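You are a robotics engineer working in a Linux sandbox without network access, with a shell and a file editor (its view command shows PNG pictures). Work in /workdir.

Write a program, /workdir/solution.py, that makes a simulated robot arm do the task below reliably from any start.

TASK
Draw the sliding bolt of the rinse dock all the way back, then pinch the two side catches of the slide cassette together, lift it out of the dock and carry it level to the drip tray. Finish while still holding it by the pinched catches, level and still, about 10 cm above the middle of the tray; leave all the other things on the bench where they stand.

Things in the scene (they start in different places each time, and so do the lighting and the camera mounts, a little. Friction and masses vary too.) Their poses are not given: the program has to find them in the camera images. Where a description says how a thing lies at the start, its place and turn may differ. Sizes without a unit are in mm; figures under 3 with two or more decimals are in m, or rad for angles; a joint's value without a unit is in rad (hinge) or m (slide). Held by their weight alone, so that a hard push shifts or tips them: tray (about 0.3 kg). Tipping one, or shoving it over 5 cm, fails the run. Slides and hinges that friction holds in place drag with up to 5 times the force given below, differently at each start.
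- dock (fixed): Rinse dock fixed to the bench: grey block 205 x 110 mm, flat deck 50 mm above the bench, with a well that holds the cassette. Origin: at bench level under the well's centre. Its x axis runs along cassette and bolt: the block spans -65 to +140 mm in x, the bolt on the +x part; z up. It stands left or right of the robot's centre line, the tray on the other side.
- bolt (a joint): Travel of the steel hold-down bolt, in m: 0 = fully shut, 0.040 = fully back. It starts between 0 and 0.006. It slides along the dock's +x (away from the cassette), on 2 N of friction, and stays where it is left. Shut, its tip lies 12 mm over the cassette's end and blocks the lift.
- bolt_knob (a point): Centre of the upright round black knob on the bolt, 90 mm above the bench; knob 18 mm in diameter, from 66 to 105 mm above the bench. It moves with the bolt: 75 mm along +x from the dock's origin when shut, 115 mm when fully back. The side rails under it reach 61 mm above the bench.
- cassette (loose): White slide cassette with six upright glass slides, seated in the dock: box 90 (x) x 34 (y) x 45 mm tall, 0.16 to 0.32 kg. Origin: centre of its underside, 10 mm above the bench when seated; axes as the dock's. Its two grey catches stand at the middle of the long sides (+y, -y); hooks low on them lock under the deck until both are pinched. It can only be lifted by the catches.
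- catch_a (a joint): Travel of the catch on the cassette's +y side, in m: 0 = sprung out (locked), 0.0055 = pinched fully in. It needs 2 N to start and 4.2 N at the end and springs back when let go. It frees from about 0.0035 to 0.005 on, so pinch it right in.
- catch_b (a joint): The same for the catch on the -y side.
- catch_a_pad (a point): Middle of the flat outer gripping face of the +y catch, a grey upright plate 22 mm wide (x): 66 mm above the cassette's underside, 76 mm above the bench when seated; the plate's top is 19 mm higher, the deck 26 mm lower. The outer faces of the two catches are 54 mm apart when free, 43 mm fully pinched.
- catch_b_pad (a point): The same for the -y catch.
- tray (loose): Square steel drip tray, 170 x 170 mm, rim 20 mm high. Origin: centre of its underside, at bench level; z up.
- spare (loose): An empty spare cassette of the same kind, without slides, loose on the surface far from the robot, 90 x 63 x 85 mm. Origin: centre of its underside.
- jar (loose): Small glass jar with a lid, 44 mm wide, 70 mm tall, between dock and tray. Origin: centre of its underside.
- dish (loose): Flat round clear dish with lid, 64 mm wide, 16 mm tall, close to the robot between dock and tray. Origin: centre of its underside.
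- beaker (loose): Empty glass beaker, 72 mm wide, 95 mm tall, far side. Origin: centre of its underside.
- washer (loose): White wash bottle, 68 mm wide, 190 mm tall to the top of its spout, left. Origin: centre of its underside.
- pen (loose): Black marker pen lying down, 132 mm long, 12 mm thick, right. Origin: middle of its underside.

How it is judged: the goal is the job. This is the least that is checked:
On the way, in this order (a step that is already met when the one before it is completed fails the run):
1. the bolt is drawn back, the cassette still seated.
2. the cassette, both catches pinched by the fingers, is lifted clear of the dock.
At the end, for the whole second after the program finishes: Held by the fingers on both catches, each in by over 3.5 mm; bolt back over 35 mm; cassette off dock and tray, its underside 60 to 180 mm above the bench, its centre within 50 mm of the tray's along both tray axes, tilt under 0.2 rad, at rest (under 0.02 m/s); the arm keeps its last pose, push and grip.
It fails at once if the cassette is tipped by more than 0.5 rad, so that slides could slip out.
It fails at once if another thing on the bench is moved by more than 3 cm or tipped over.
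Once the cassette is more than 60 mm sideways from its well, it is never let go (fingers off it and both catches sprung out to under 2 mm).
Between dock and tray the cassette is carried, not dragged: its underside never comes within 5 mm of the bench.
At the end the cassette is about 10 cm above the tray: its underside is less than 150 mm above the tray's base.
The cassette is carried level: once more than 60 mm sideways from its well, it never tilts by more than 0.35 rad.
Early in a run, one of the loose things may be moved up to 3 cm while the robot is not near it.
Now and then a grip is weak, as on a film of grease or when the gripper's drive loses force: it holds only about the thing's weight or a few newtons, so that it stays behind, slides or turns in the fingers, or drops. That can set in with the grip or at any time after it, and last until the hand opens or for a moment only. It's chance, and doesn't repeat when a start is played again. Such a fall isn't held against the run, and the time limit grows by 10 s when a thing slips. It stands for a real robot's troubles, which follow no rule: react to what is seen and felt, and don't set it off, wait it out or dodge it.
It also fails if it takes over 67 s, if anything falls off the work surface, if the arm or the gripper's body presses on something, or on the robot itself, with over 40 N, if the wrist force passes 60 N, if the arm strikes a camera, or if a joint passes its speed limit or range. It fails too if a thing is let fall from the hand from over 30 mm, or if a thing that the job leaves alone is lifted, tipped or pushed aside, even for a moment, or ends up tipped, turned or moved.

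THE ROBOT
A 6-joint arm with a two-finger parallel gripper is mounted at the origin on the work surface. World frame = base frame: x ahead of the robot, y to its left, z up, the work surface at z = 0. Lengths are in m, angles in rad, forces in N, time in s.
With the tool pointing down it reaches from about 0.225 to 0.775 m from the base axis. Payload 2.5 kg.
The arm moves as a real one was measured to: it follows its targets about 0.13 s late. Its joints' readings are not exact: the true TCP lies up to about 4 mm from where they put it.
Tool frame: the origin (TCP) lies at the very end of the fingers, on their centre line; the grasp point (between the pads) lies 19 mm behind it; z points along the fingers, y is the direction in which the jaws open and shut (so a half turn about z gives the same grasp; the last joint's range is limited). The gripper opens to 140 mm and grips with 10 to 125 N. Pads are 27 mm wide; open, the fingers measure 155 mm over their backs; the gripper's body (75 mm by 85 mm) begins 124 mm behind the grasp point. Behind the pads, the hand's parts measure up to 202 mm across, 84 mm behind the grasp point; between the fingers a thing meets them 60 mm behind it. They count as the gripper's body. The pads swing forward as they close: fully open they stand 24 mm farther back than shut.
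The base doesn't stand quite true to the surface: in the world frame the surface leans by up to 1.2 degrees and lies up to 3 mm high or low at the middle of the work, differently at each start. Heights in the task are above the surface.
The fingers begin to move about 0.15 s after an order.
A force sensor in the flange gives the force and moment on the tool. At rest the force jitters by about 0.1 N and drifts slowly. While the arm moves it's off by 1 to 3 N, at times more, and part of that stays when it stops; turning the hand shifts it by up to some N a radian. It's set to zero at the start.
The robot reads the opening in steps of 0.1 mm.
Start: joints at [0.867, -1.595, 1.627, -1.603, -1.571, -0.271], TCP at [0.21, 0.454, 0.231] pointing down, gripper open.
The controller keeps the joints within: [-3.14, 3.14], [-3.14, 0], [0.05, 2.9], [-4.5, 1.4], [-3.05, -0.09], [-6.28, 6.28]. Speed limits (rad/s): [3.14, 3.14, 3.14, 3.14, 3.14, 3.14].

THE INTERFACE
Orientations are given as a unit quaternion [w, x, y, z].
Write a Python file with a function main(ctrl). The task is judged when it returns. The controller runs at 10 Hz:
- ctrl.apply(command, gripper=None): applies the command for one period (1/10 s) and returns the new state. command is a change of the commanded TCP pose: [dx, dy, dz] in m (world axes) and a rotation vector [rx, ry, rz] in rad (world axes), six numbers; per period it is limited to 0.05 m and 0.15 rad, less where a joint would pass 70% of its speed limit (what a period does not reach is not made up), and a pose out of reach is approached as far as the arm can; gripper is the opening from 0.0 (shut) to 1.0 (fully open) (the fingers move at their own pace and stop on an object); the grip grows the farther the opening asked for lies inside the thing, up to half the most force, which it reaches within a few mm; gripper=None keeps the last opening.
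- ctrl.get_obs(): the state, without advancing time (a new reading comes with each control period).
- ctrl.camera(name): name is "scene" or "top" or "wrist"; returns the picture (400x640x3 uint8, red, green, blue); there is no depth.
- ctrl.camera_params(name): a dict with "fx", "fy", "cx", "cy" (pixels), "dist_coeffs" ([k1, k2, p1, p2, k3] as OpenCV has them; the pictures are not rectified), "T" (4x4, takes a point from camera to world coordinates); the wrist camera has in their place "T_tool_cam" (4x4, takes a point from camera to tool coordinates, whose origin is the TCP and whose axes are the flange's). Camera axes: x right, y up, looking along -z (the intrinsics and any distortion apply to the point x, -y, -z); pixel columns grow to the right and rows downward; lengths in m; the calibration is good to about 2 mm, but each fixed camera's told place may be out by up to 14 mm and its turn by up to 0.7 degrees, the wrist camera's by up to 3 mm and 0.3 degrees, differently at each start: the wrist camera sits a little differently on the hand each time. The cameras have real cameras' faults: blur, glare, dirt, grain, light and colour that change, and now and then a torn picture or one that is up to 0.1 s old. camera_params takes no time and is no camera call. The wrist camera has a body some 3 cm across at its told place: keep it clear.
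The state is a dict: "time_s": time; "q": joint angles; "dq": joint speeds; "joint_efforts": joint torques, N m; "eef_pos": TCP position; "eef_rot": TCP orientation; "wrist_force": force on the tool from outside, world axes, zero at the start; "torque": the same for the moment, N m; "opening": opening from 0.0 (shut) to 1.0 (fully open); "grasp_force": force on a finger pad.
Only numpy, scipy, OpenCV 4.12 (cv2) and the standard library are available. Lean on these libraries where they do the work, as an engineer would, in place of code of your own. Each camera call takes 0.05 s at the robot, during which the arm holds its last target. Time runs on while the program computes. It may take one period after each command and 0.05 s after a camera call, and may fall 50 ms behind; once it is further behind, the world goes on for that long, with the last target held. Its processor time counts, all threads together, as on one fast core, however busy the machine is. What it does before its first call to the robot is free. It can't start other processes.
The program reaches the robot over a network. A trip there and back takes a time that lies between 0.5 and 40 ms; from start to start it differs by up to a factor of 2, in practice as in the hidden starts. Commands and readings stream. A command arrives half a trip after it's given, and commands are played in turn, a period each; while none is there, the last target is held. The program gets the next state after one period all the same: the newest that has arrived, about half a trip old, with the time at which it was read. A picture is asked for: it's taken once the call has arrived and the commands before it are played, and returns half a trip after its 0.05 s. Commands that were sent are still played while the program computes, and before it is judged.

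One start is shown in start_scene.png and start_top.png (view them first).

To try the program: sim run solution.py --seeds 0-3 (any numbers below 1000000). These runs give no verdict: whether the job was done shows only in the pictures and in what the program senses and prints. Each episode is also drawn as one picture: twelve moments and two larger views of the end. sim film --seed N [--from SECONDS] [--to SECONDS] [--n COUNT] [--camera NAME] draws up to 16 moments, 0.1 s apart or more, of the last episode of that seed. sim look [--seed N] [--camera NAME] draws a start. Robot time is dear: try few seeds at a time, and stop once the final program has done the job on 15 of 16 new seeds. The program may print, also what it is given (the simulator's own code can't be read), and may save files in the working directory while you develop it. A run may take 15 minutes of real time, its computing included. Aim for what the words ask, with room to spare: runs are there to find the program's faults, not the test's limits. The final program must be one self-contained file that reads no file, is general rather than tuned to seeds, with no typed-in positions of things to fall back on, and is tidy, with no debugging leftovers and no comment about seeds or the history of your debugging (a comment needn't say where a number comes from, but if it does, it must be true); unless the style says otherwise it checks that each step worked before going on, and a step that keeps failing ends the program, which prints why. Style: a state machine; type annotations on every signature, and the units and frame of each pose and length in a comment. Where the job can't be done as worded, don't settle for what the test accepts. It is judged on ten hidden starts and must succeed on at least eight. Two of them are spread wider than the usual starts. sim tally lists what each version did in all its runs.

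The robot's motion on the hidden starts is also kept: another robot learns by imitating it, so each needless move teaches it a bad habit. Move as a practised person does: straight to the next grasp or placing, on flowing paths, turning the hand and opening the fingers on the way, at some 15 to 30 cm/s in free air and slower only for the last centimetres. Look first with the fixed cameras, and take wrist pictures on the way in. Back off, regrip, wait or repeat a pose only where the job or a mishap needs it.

View /workdir/start_scene.png

View /workdir/start_top.png

```bash
cd /workdir; ls -la; sim --help; sim run --help; sim look --help; sim film --help; python3 -V; nproc
```

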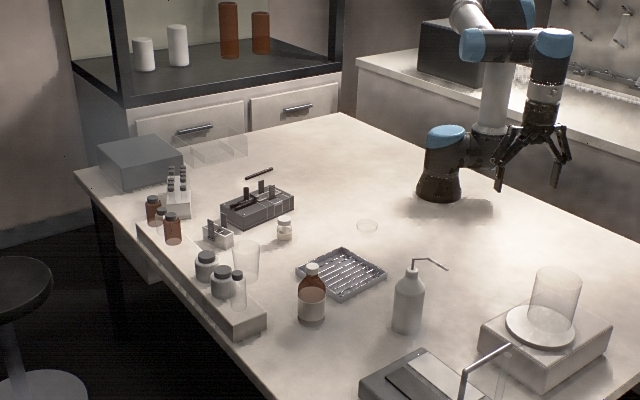

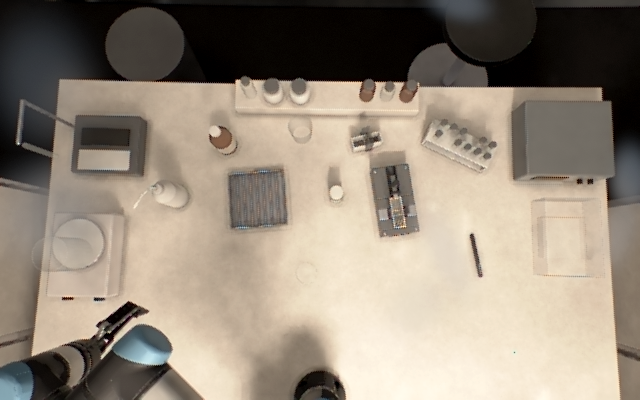

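```text
total 656
drwxr-xr-x  3 agent agent   4096 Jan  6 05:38 .
drwxr-xr-x 23 root  root    4096 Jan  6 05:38 ..
drwxr-xr-x  2 agent agent   4096 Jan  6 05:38 pics
-rw-r--r--  1 agent agent 347143 Jan  1  1970 start_scene.png
-rw-r--r--  1 agent agent 309166 Jan  1  1970 start_top.png
usage: sim [-h] {run,look,film,tally} ...

positional arguments:
  {run,look,film,tally}

options:
  -h, --help            show this help message and exit
usage: sim run [-h] [--seeds SEEDS] [--film] program

positional arguments:
  program

options:
  -h, --help     show this help message and exit
  --seeds SEEDS
  --film
usage: sim look [-h] [--seed SEED] [--camera CAMERA]

options:
  -h, --help       show this help message and exit
  --seed SEED
  --camera CAMERA
usage: sim film [-h] [--seed SEED] [--from START] [--to STOP] [--n N]
                [--camera CAMERA]

options:
  -h, --help       show this help message and exit
  --seed SEED
  --from START
  --to STOP
  --n N
  --camera CAMERA
Python 3.13.15
4
```

```bash
cd /workdir; mkdir -p d; cat > probe.py <<'E'
import numpy as np, cv2, pickle, time, os
def main(ctrl):
    o=ctrl.get_obs()
    d={'obs':o}
    for n in ('top','scene','wrist'):
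        d[n]=ctrl.camera(n); d[n+'_p']=ctrl.camera_params(n)
    d['top2']=ctrl.camera('top')
    k=len(os.listdir('d'))
    pickle.dump(d,open(f'd/s{k:03d}.pk','wb'))
    if k==0:
        np.set_printoptions(precision=4,suppress=True)
        print(o)
        for n in ('top','scene','wrist'): print(n,d[n+'_p'])
E
time sim run probe.py --seeds 0-0; ls d pics; sim tally
```

```text
seed 0: ran (1.58 s)
  peaks (forces smoothed over 0.04 s; joint_speed as a share of its limit): {'wrist_N': 0.02, 'joint_speed': 0.0}
  printed:
    {'time_s': 0.0, 'q': array([ 0.8667, -1.5945,  1.6273, -1.6035, -1.5708, -0.2714]), 'dq': array([ 0.002 , -0.001 , -0.0039, -0.0014, -0.0033, -0.0005]), 'joint_efforts': array([  0.0102, -22.7423, -23.6616,  -2.6878,  -0.0353,   0.0267]), 'eef_pos': array([0.2097, 0.4539, 0.2312]), 'eef_rot': array([ 0.    ,  0.8424,  0.5388, -0.    ]), 'wrist_force': array([0., 0., 0.]), 'torque': array([-0.0001, -0.0009,  0.0006]), 'grasp_force': 0.0, 'opening': 0.9999428571428571}
    top {'fx': 396.5, 'fy': 396.5, 'cx': 321.0, 'cy': 210.4, 'dist_coeffs': array([0.0362, 0.    , 0.    , 0.    , 0.    ]), 'T': array([[-0.013 ,  0.9942, -0.1072,  0.4212],
           [-0.9999, -0.014 , -0.0083, -0.0239],
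           [-0.0097,  0.1071,  0.9942,  1.2205],
           [ 0.    ,  0.    ,  0.    ,  1.    ]])}
    scene {'fx': 605.8, 'fy': 605.8, 'cx': 314.7, 'cy': 211.4, 'dist_coeffs': array([0.0078, 0.    , 0.    , 0.    , 0.    ]), 'T': array([[-0.8088, -0.2824,  0.5159,  1.4033],
           [ 0.5877, -0.4199,  0.6915,  1.1955],
           [ 0.0214,  0.8625,  0.5056,  0.9456],
           [ 0.    ,  0.    ,  0.    ,  1.    ]])}
    wrist {'fx': 195.18666666666664, 'fy': 195.27333333333334, 'cx': 320.88, 'cy': 200.65333333333334, 'dist_coeffs': array([0., 0., 0., 0., 0.]), 'T_tool_cam': array([[ 0.0004,  0.9764,  0.2158,  0.0726],
           [ 1.    , -0.0003, -0.0004, -0.0188],
           [-0.0003,  0.2158, -0.9764, -0.2244],
           [ 0.    ,  0.    ,  0.    ,  1.    ]])}
1 run
d:
s000.pk

pics:
version 1, probe.py: 1 runs, on seeds 0; peak wrist force 0 N, highest fall 0 mm, largest shift of a thing to be left alone 0 mm
The program as it stands hasn't run.

real	0m5.073s
user	0m0.032s
sys	0m0.004s
```

```bash
cd /workdir; sim run probe.py --seeds 1-11 | grep -c ran; cat > v.py <<'E'
import pickle,glob,cv2,numpy as np
D=[pickle.load(open(f,'rb')) for f in sorted(glob.glob('d/s*.pk'))]
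im=[d['top'][:,:,::-1] for d in D]
cv2.imwrite('a.png',np.vstack([np.hstack(im[i*3:i*3+3]) for i in range(4)]))
cv2.imwrite('b.png',cv2.resize(D[0]['wrist'][:,:,::-1],None,fx=2,fy=2))
np.set_printoptions(precision=3,suppress=True)
for d in D: print(d['top_p']['T'][:3,3],d['top_p']['fx'],d['scene_p']['T'][:3,3],d['wrist_p']['T_tool_cam'][:3,3],d['obs']['eef_pos'],d['obs']['eef_rot'])
E
python3 v.py; ls pics
```

View /workdir/a.png

View /workdir/b.png

```text
11
[ 0.421 -0.024  1.22 ] 396.5 [1.403 1.196 0.946] [ 0.073 -0.019 -0.224] [0.21  0.454 0.231] [ 0.     0.842  0.539 -0.   ]
[ 0.399 -0.007  1.241] 396.5 [1.403 1.2   0.932] [ 0.073 -0.019 -0.224] [0.21  0.454 0.231] [-0.     0.842  0.539 -0.   ]
[0.414 0.005 1.235] 396.5 [1.424 1.188 0.868] [ 0.073 -0.019 -0.224] [0.21  0.454 0.231] [-0.     0.842  0.539  0.   ]
[ 0.411 -0.007  1.237] 396.5 [1.429 1.231 0.904] [ 0.073 -0.019 -0.224] [0.21  0.454 0.231] [ 0.     0.842  0.539 -0.   ]
[ 0.407 -0.001  1.246] 396.5 [1.416 1.206 0.927] [ 0.073 -0.019 -0.224] [0.21  0.454 0.231] [ 0.     0.842  0.539 -0.   ]
[ 0.408 -0.008  1.222] 396.5 [1.413 1.183 0.932] [ 0.073 -0.019 -0.224] [0.21  0.454 0.231] [-0.     0.842  0.539  0.   ]
[0.438 0.007 1.236] 396.5 [1.447 1.211 0.876] [ 0.073 -0.019 -0.224] [0.21  0.454 0.231] [-0.     0.842  0.539  0.   ]
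[ 0.377 -0.03   1.218] 396.5 [1.387 1.181 0.915] [ 0.073 -0.019 -0.224] [0.21  0.454 0.231] [-0.     0.842  0.539  0.   ]
[ 0.449 -0.016  1.234] 396.5 [1.42  1.204 0.915] [ 0.073 -0.019 -0.224] [0.21  0.454 0.231] [0.    0.842 0.539 0.   ]
[0.39  0.001 1.243] 396.5 [1.389 1.23  0.905] [ 0.073 -0.019 -0.224] [0.21  0.454 0.231] [-0.     0.842  0.539  0.   ]
[0.43  0.013 1.242] 396.5 [1.418 1.224 0.877] [ 0.073 -0.019 -0.224] [0.21  0.454 0.231] [ 0.     0.842  0.539 -0.   ]
[ 0.452 -0.023  1.247] 396.5 [1.418 1.211 0.911] [ 0.073 -0.019 -0.224] [0.21  0.454 0.231] [ 0.     0.842  0.539 -0.   ]
```

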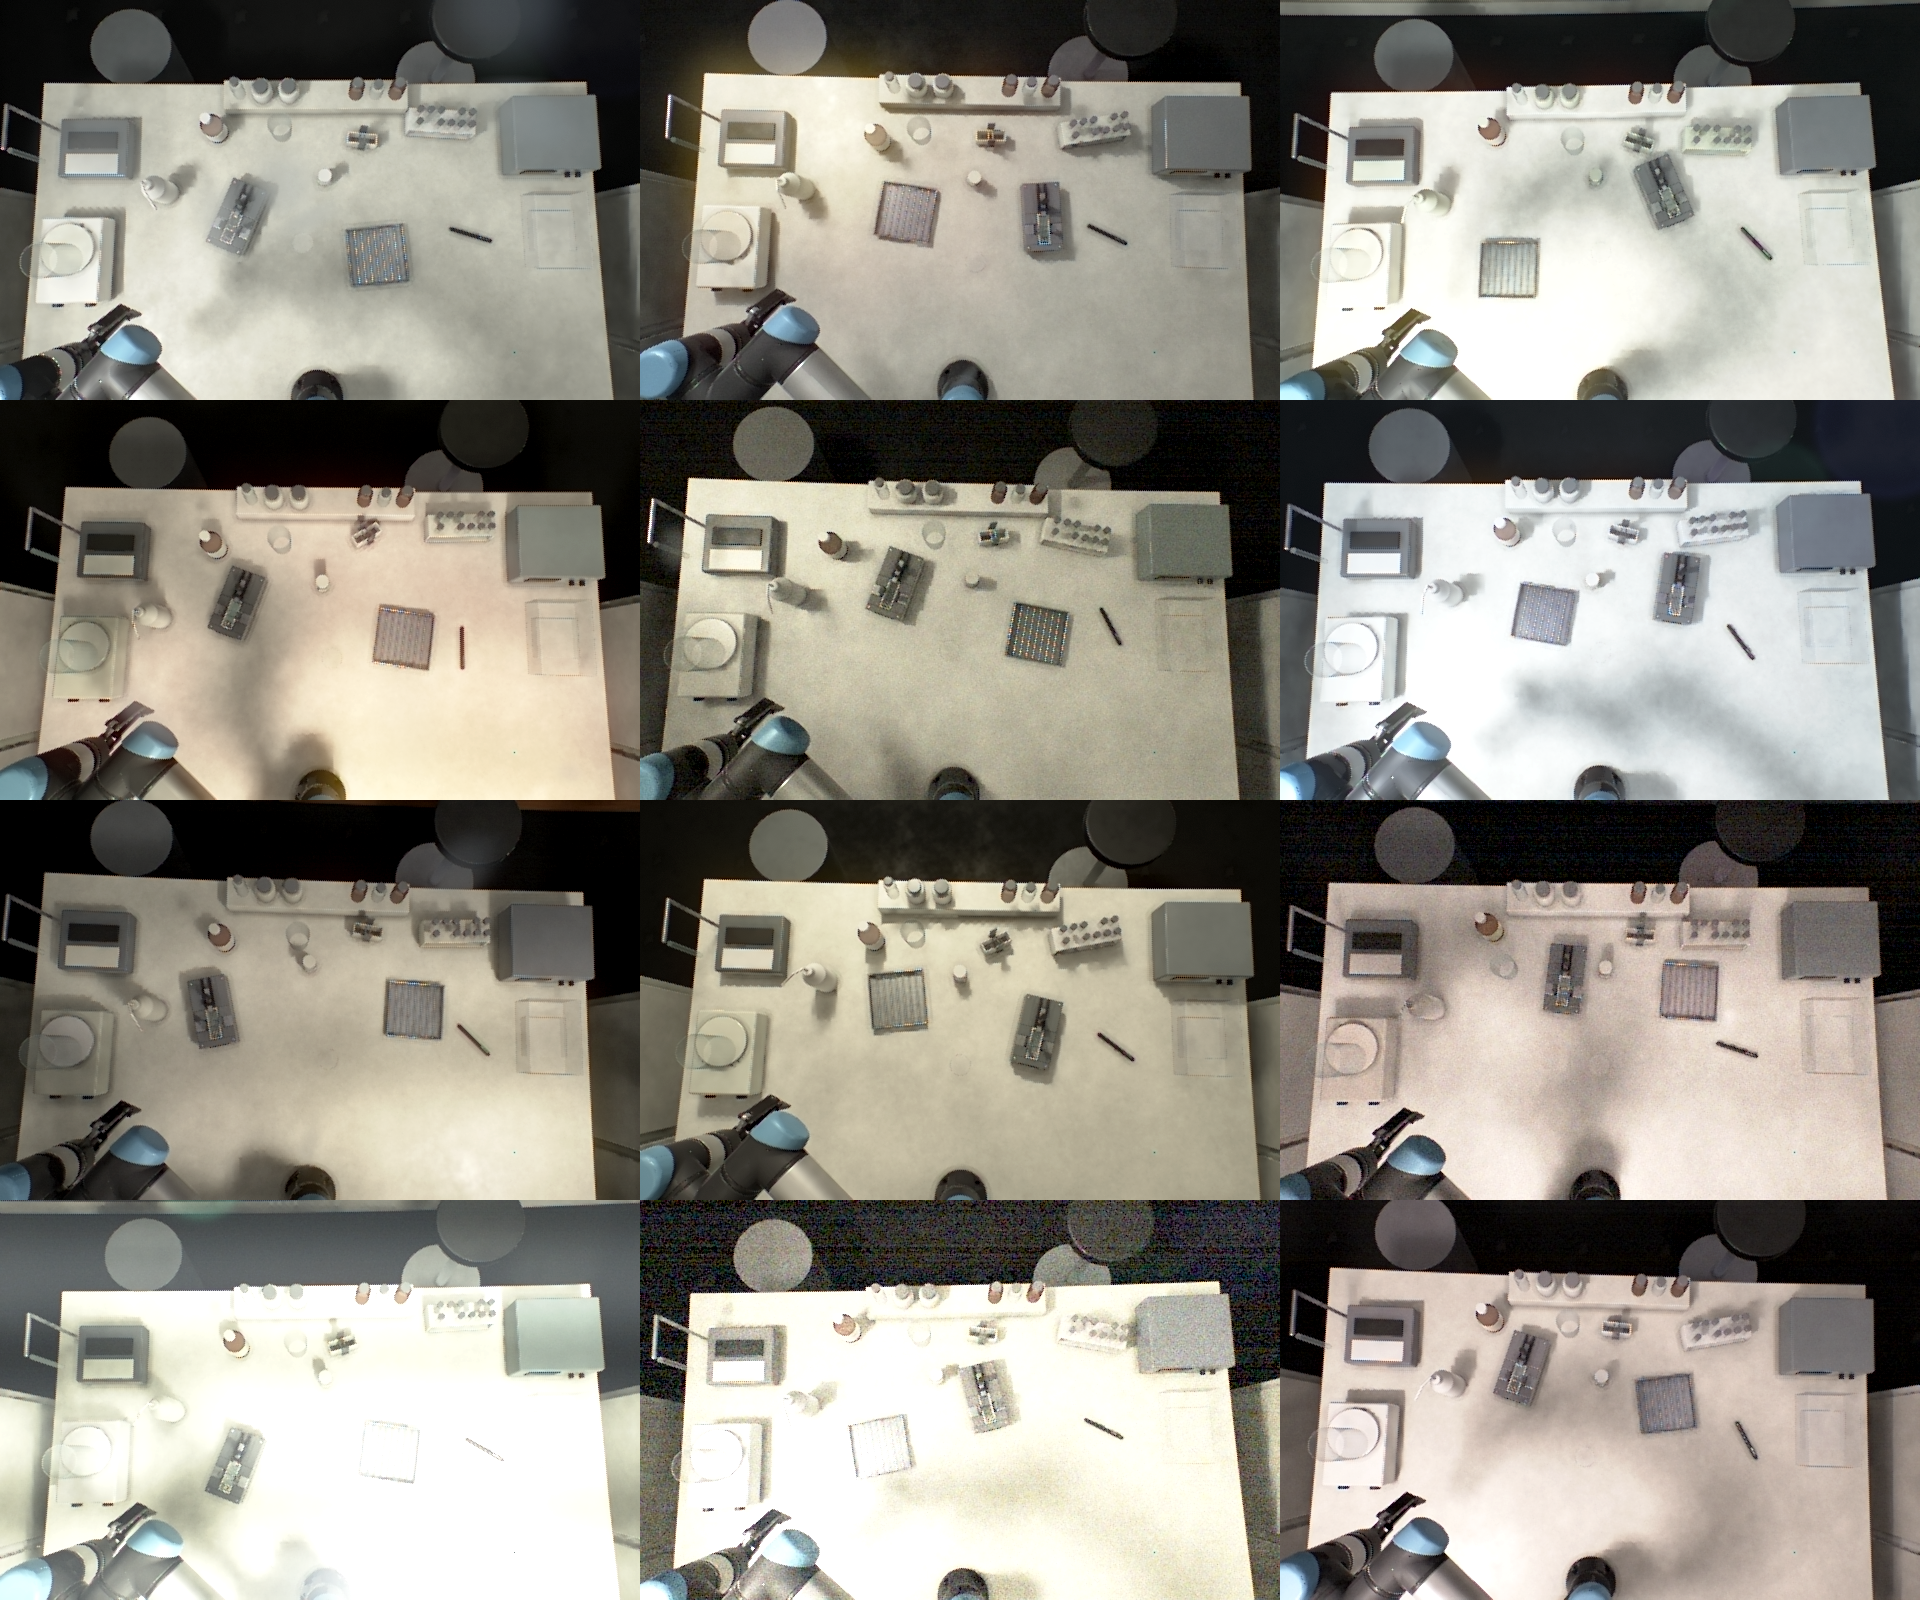

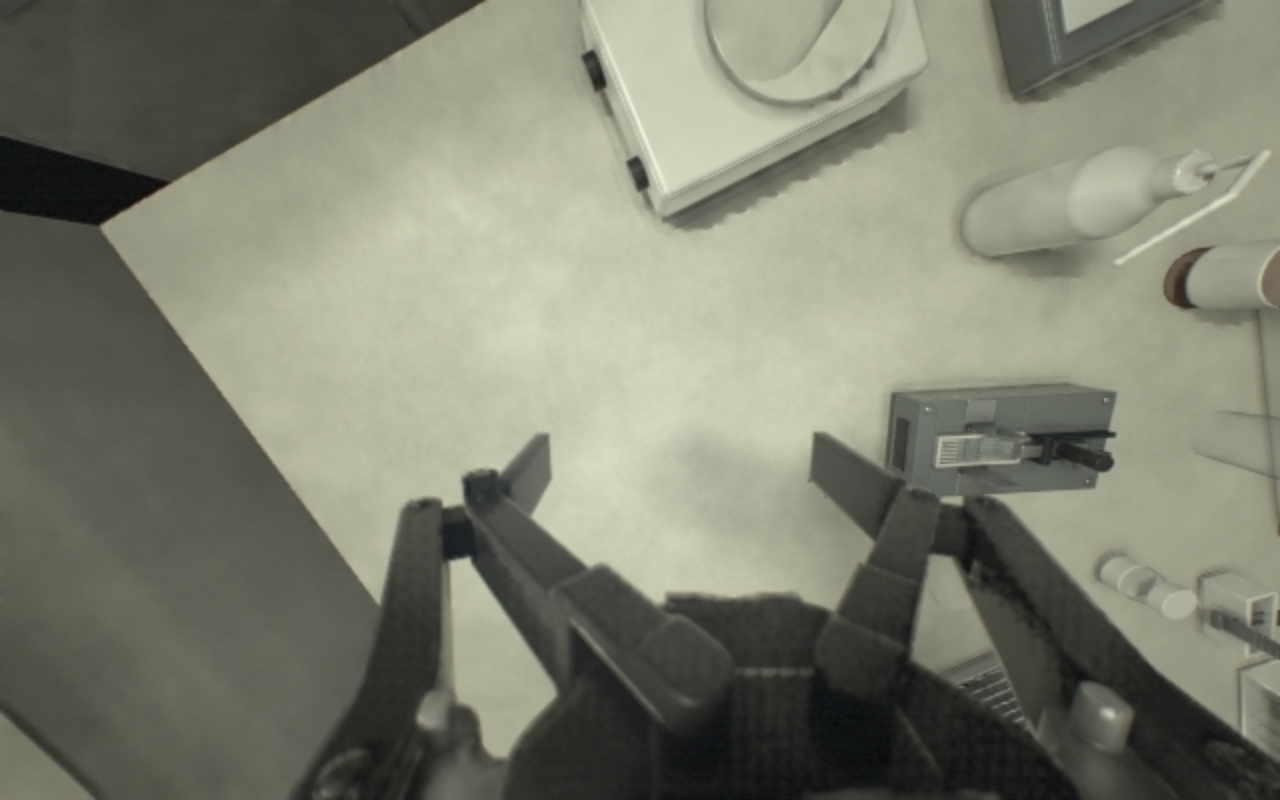

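```bash
cd /workdir; cat > v.py <<'E'
import pickle,glob,cv2,numpy as np
D=[pickle.load(open(f,'rb')) for f in sorted(glob.glob('d/s*.pk'))]
im=[d['scene'][130:370,150:470,::-1] for d in D]
cv2.imwrite('a.png',cv2.resize(np.vstack([np.hstack(im[i*3:i*3+3]) for i in range(4)]),None,fx=2,fy=2,interpolation=cv2.INTER_CUBIC))
cv2.imwrite('b.png',cv2.resize(D[0]['wrist'][170:270,430:580,::-1],None,fx=8,fy=8,interpolation=cv2.INTER_CUBIC))
E
python3 v.py
```

View /workdir/a.png

View /workdir/b.png

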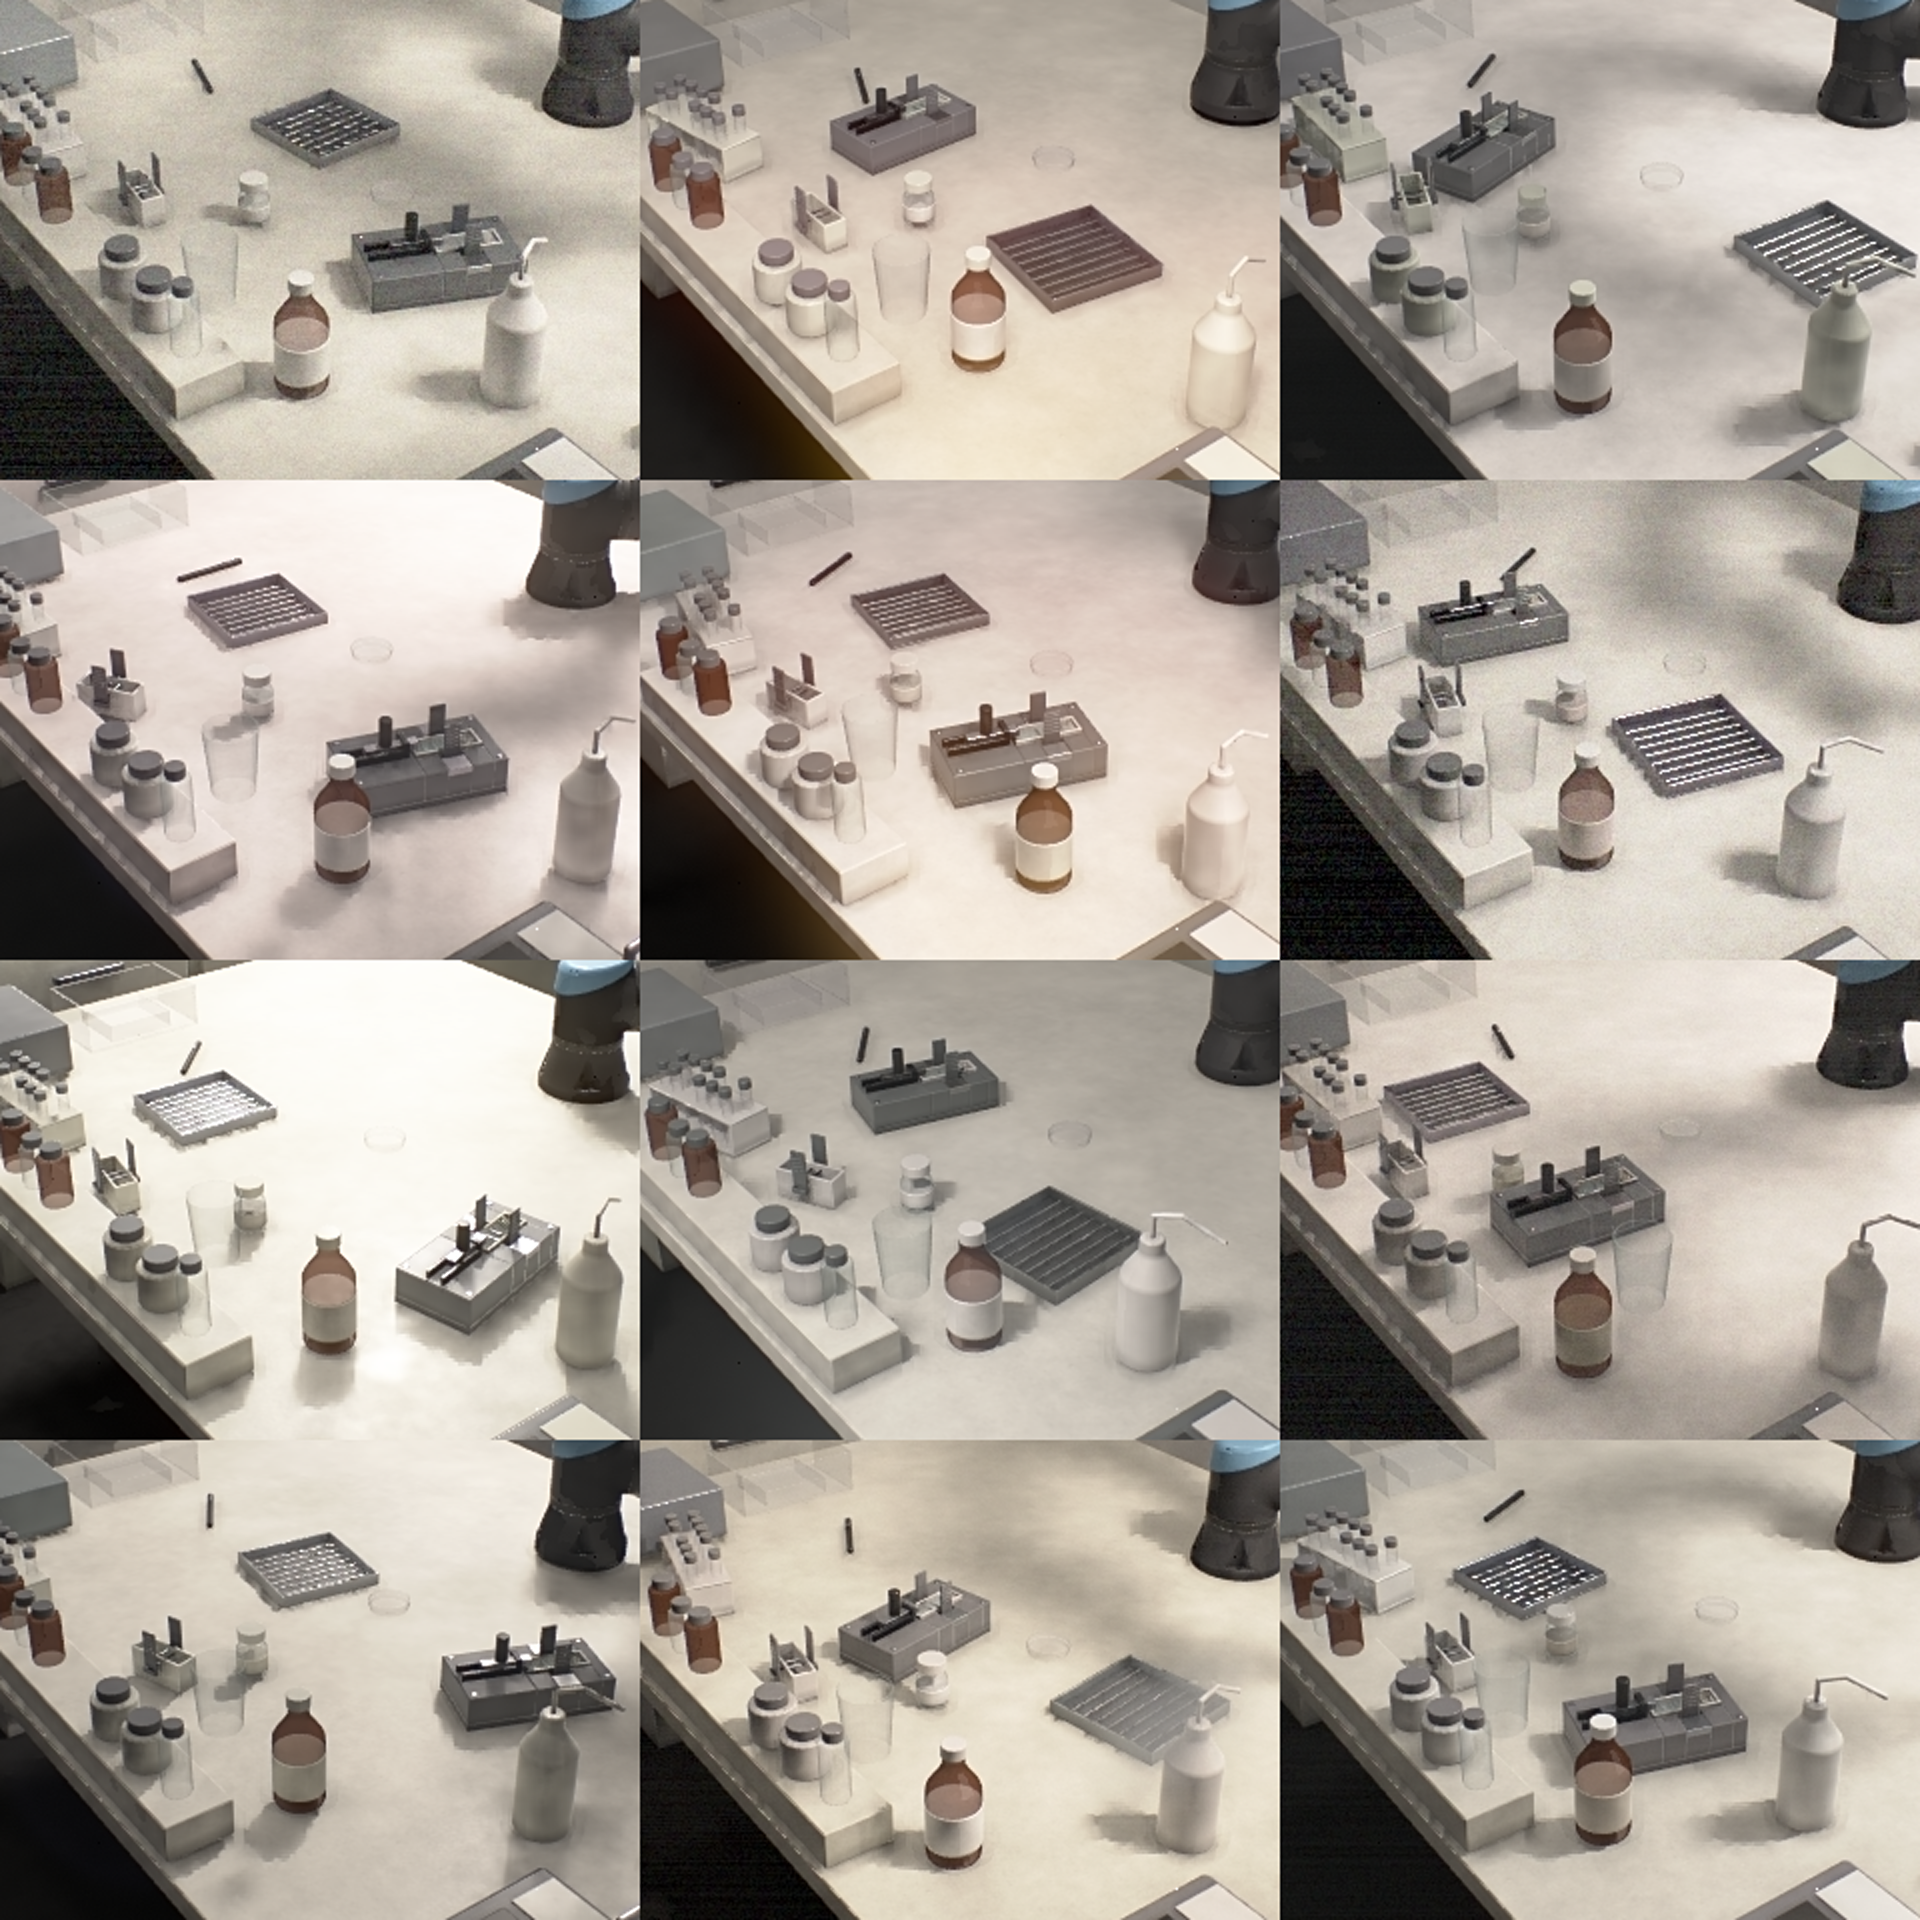

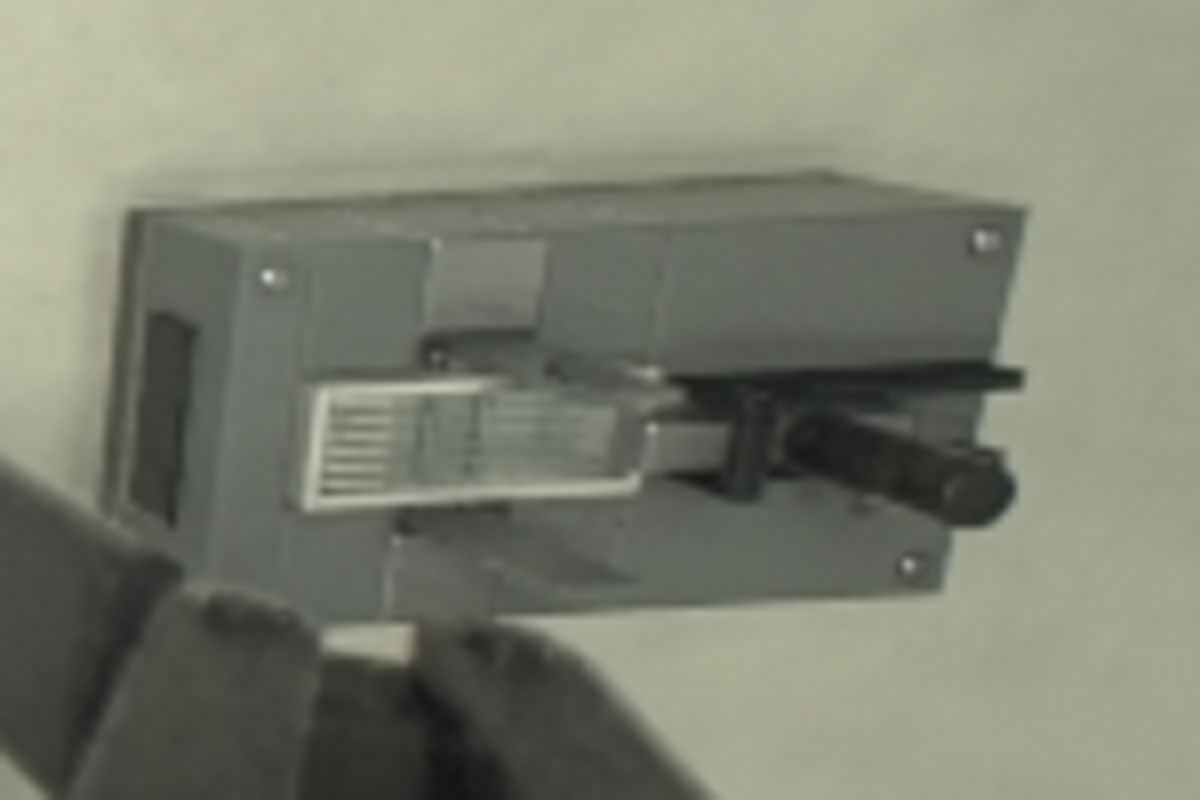

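```bash
cd /workdir; cat > vis0.py <<'E'
import numpy as np, cv2
def project(P,par,T):
    c=(P-T[:3,3])@T[:3,:3]
    x=c[...,0]/-c[...,2]; y=c[...,1]/c[...,2]
    k=par['dist_coeffs']; r=x*x+y*y; s=1+k[0]*r+k[1]*r*r+k[4]*r**3
    return np.stack([par['fx']*x*s+par['cx'],par['fy']*y*s+par['cy']],-1)
def gray(im): return np.log(cv2.cvtColor(im,cv2.COLOR_RGB2GRAY).astype(np.float32)+20)
def find(im,par,L,W,h,res=0.004):
    g=cv2.GaussianBlur(gray(im),(0,0),0.7)
    n=256; out=[]
    u=(np.arange(n)-n/2)*res
    X,Y=np.meshgrid(u+0.5,u)
    uv=project(np.stack([X,Y,np.full_like(X,h)],-1),par,par['T']).astype(np.float32)
    R=cv2.remap(g,uv,None,cv2.INTER_LINEAR,borderMode=cv2.BORDER_REPLICATE)
    for a in np.arange(-90,90 if L!=W else 0,3.):
        M=cv2.getRotationMatrix2D((n/2,n/2),a,1)
        r=cv2.warpAffine(R,M,(n,n),borderMode=cv2.BORDER_REPLICATE)
        gx=np.clip(cv2.Sobel(r,-1,1,0,ksize=1)/0.15,-1,1); gy=np.clip(cv2.Sobel(r,-1,0,1,ksize=1)/0.15,-1,1)
        l,w=round(L/2/res),round(W/2/res)
        ex=cv2.blur(gx,(1,2*w-1)); ey=cv2.blur(gy,(2*l-1,1))
        kx=np.ones((1,3),np.uint8)
        s=[np.roll(cv2.dilate(ex,kx),-l,1),np.roll(cv2.dilate(-ex,kx),l,1),np.roll(cv2.dilate(ey,kx.T),-w,0),np.roll(cv2.dilate(-ey,kx.T),w,0)]
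        S=(sum(s)/4+np.minimum.reduce(s))/2
        S=cv2.blur(S,(3,3))
        _,v,_,p=cv2.minMaxLoc(S)
        q=cv2.invertAffineTransform(M)@[p[0],p[1],1]
        out.append((v,(q[0]-n/2)*res+0.5,(q[1]-n/2)*res,np.radians(a)))
    out.sort(reverse=True)
    b=out[0]; sec=[o for o in out if np.hypot(o[1]-b[1],o[2]-b[2])>0.05]
    return b,sec[0]
if __name__=='__main__':
    import pickle,glob,time
    np.set_printoptions(precision=3,suppress=True)
    for f in sorted(glob.glob('d/s*.pk')):
        d=pickle.load(open(f,'rb')); t=time.process_time()
        a=find(d['top'],d['top_p'],.205,.11,.04); b=find(d['top'],d['top_p'],.17,.17,.015)
        print(np.array(a).ravel(),np.array(b).ravel(),round(time.process_time()-t,3))
E
python3 vis0.py
```

```text
[ 0.614 -0.019 -0.007 -0.157  0.496  0.998 -0.198 -0.052] [ 0.701  0.415 -0.182 -1.466  0.601 -0.011  0.006 -0.314] 0.133
[ 0.621  0.49  -0.272 -0.052  0.51   0.502 -0.22   0.209] [ 0.504  0.46  -0.26  -1.571  0.431 -0.01  -0.014 -0.209] 0.108
[ 0.751  0.59  -0.18   0.367  0.614 -0.019  0.007  0.157] [ 0.7    0.367  0.295 -0.052  0.476  0.974 -0.215 -0.209] 0.109
[ 0.956  0.569  0.269 -0.367  0.605 -0.023 -0.001  0.209] [ 0.853  0.465 -0.246 -0.157  0.583 -0.021  0.009 -0.419] 0.108
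[ 0.759  0.613  0.147 -0.419  0.615  1.05   0.377 -0.105] [ 0.978  0.486 -0.245 -0.157  0.603  0.613  0.184 -0.367] 0.1
[ 0.89   0.595 -0.242 -0.157  0.385 -0.001 -0.112 -1.414] [ 0.917  0.526  0.166 -0.157  0.469 -0.01   0.    -1.414] 0.091
[ 0.684  0.533  0.306  0.209  0.589 -0.015  0.023 -0.419] [ 0.58   0.552 -0.315 -0.052  0.553  0.011 -0.002 -1.518] 0.091
[ 0.818  0.478 -0.22  -0.209  0.519  0.828  0.12  -1.047] [ 0.506  0.571  0.209 -1.466  0.492 -0.008 -0.006 -0.209] 0.099
[ 0.905  0.642  0.09  -0.105  0.647  0.008  0.03  -1.309] [ 0.724  0.613 -0.29  -0.052  0.542 -0.017 -0.009 -1.414] 0.092
[ 0.699  0.371  0.268 -0.367  0.232  0.989 -0.15   1.518] [ 0.281  0.348  0.287 -1.047  0.229  1.016  0.436 -0.105] 0.093
[ 0.628  1.04   0.344 -0.157  0.608  0.598 -0.077  0.209] [ 0.735  1.037  0.32  -0.157  0.502 -0.007  0.003 -1.466] 0.093
[ 0.663  0.639  0.207 -0.314  0.591 -0.008 -0.012  0.157] [ 0.987  0.546 -0.215 -1.414  0.558  0.003  0.002 -0.052] 0.102
```

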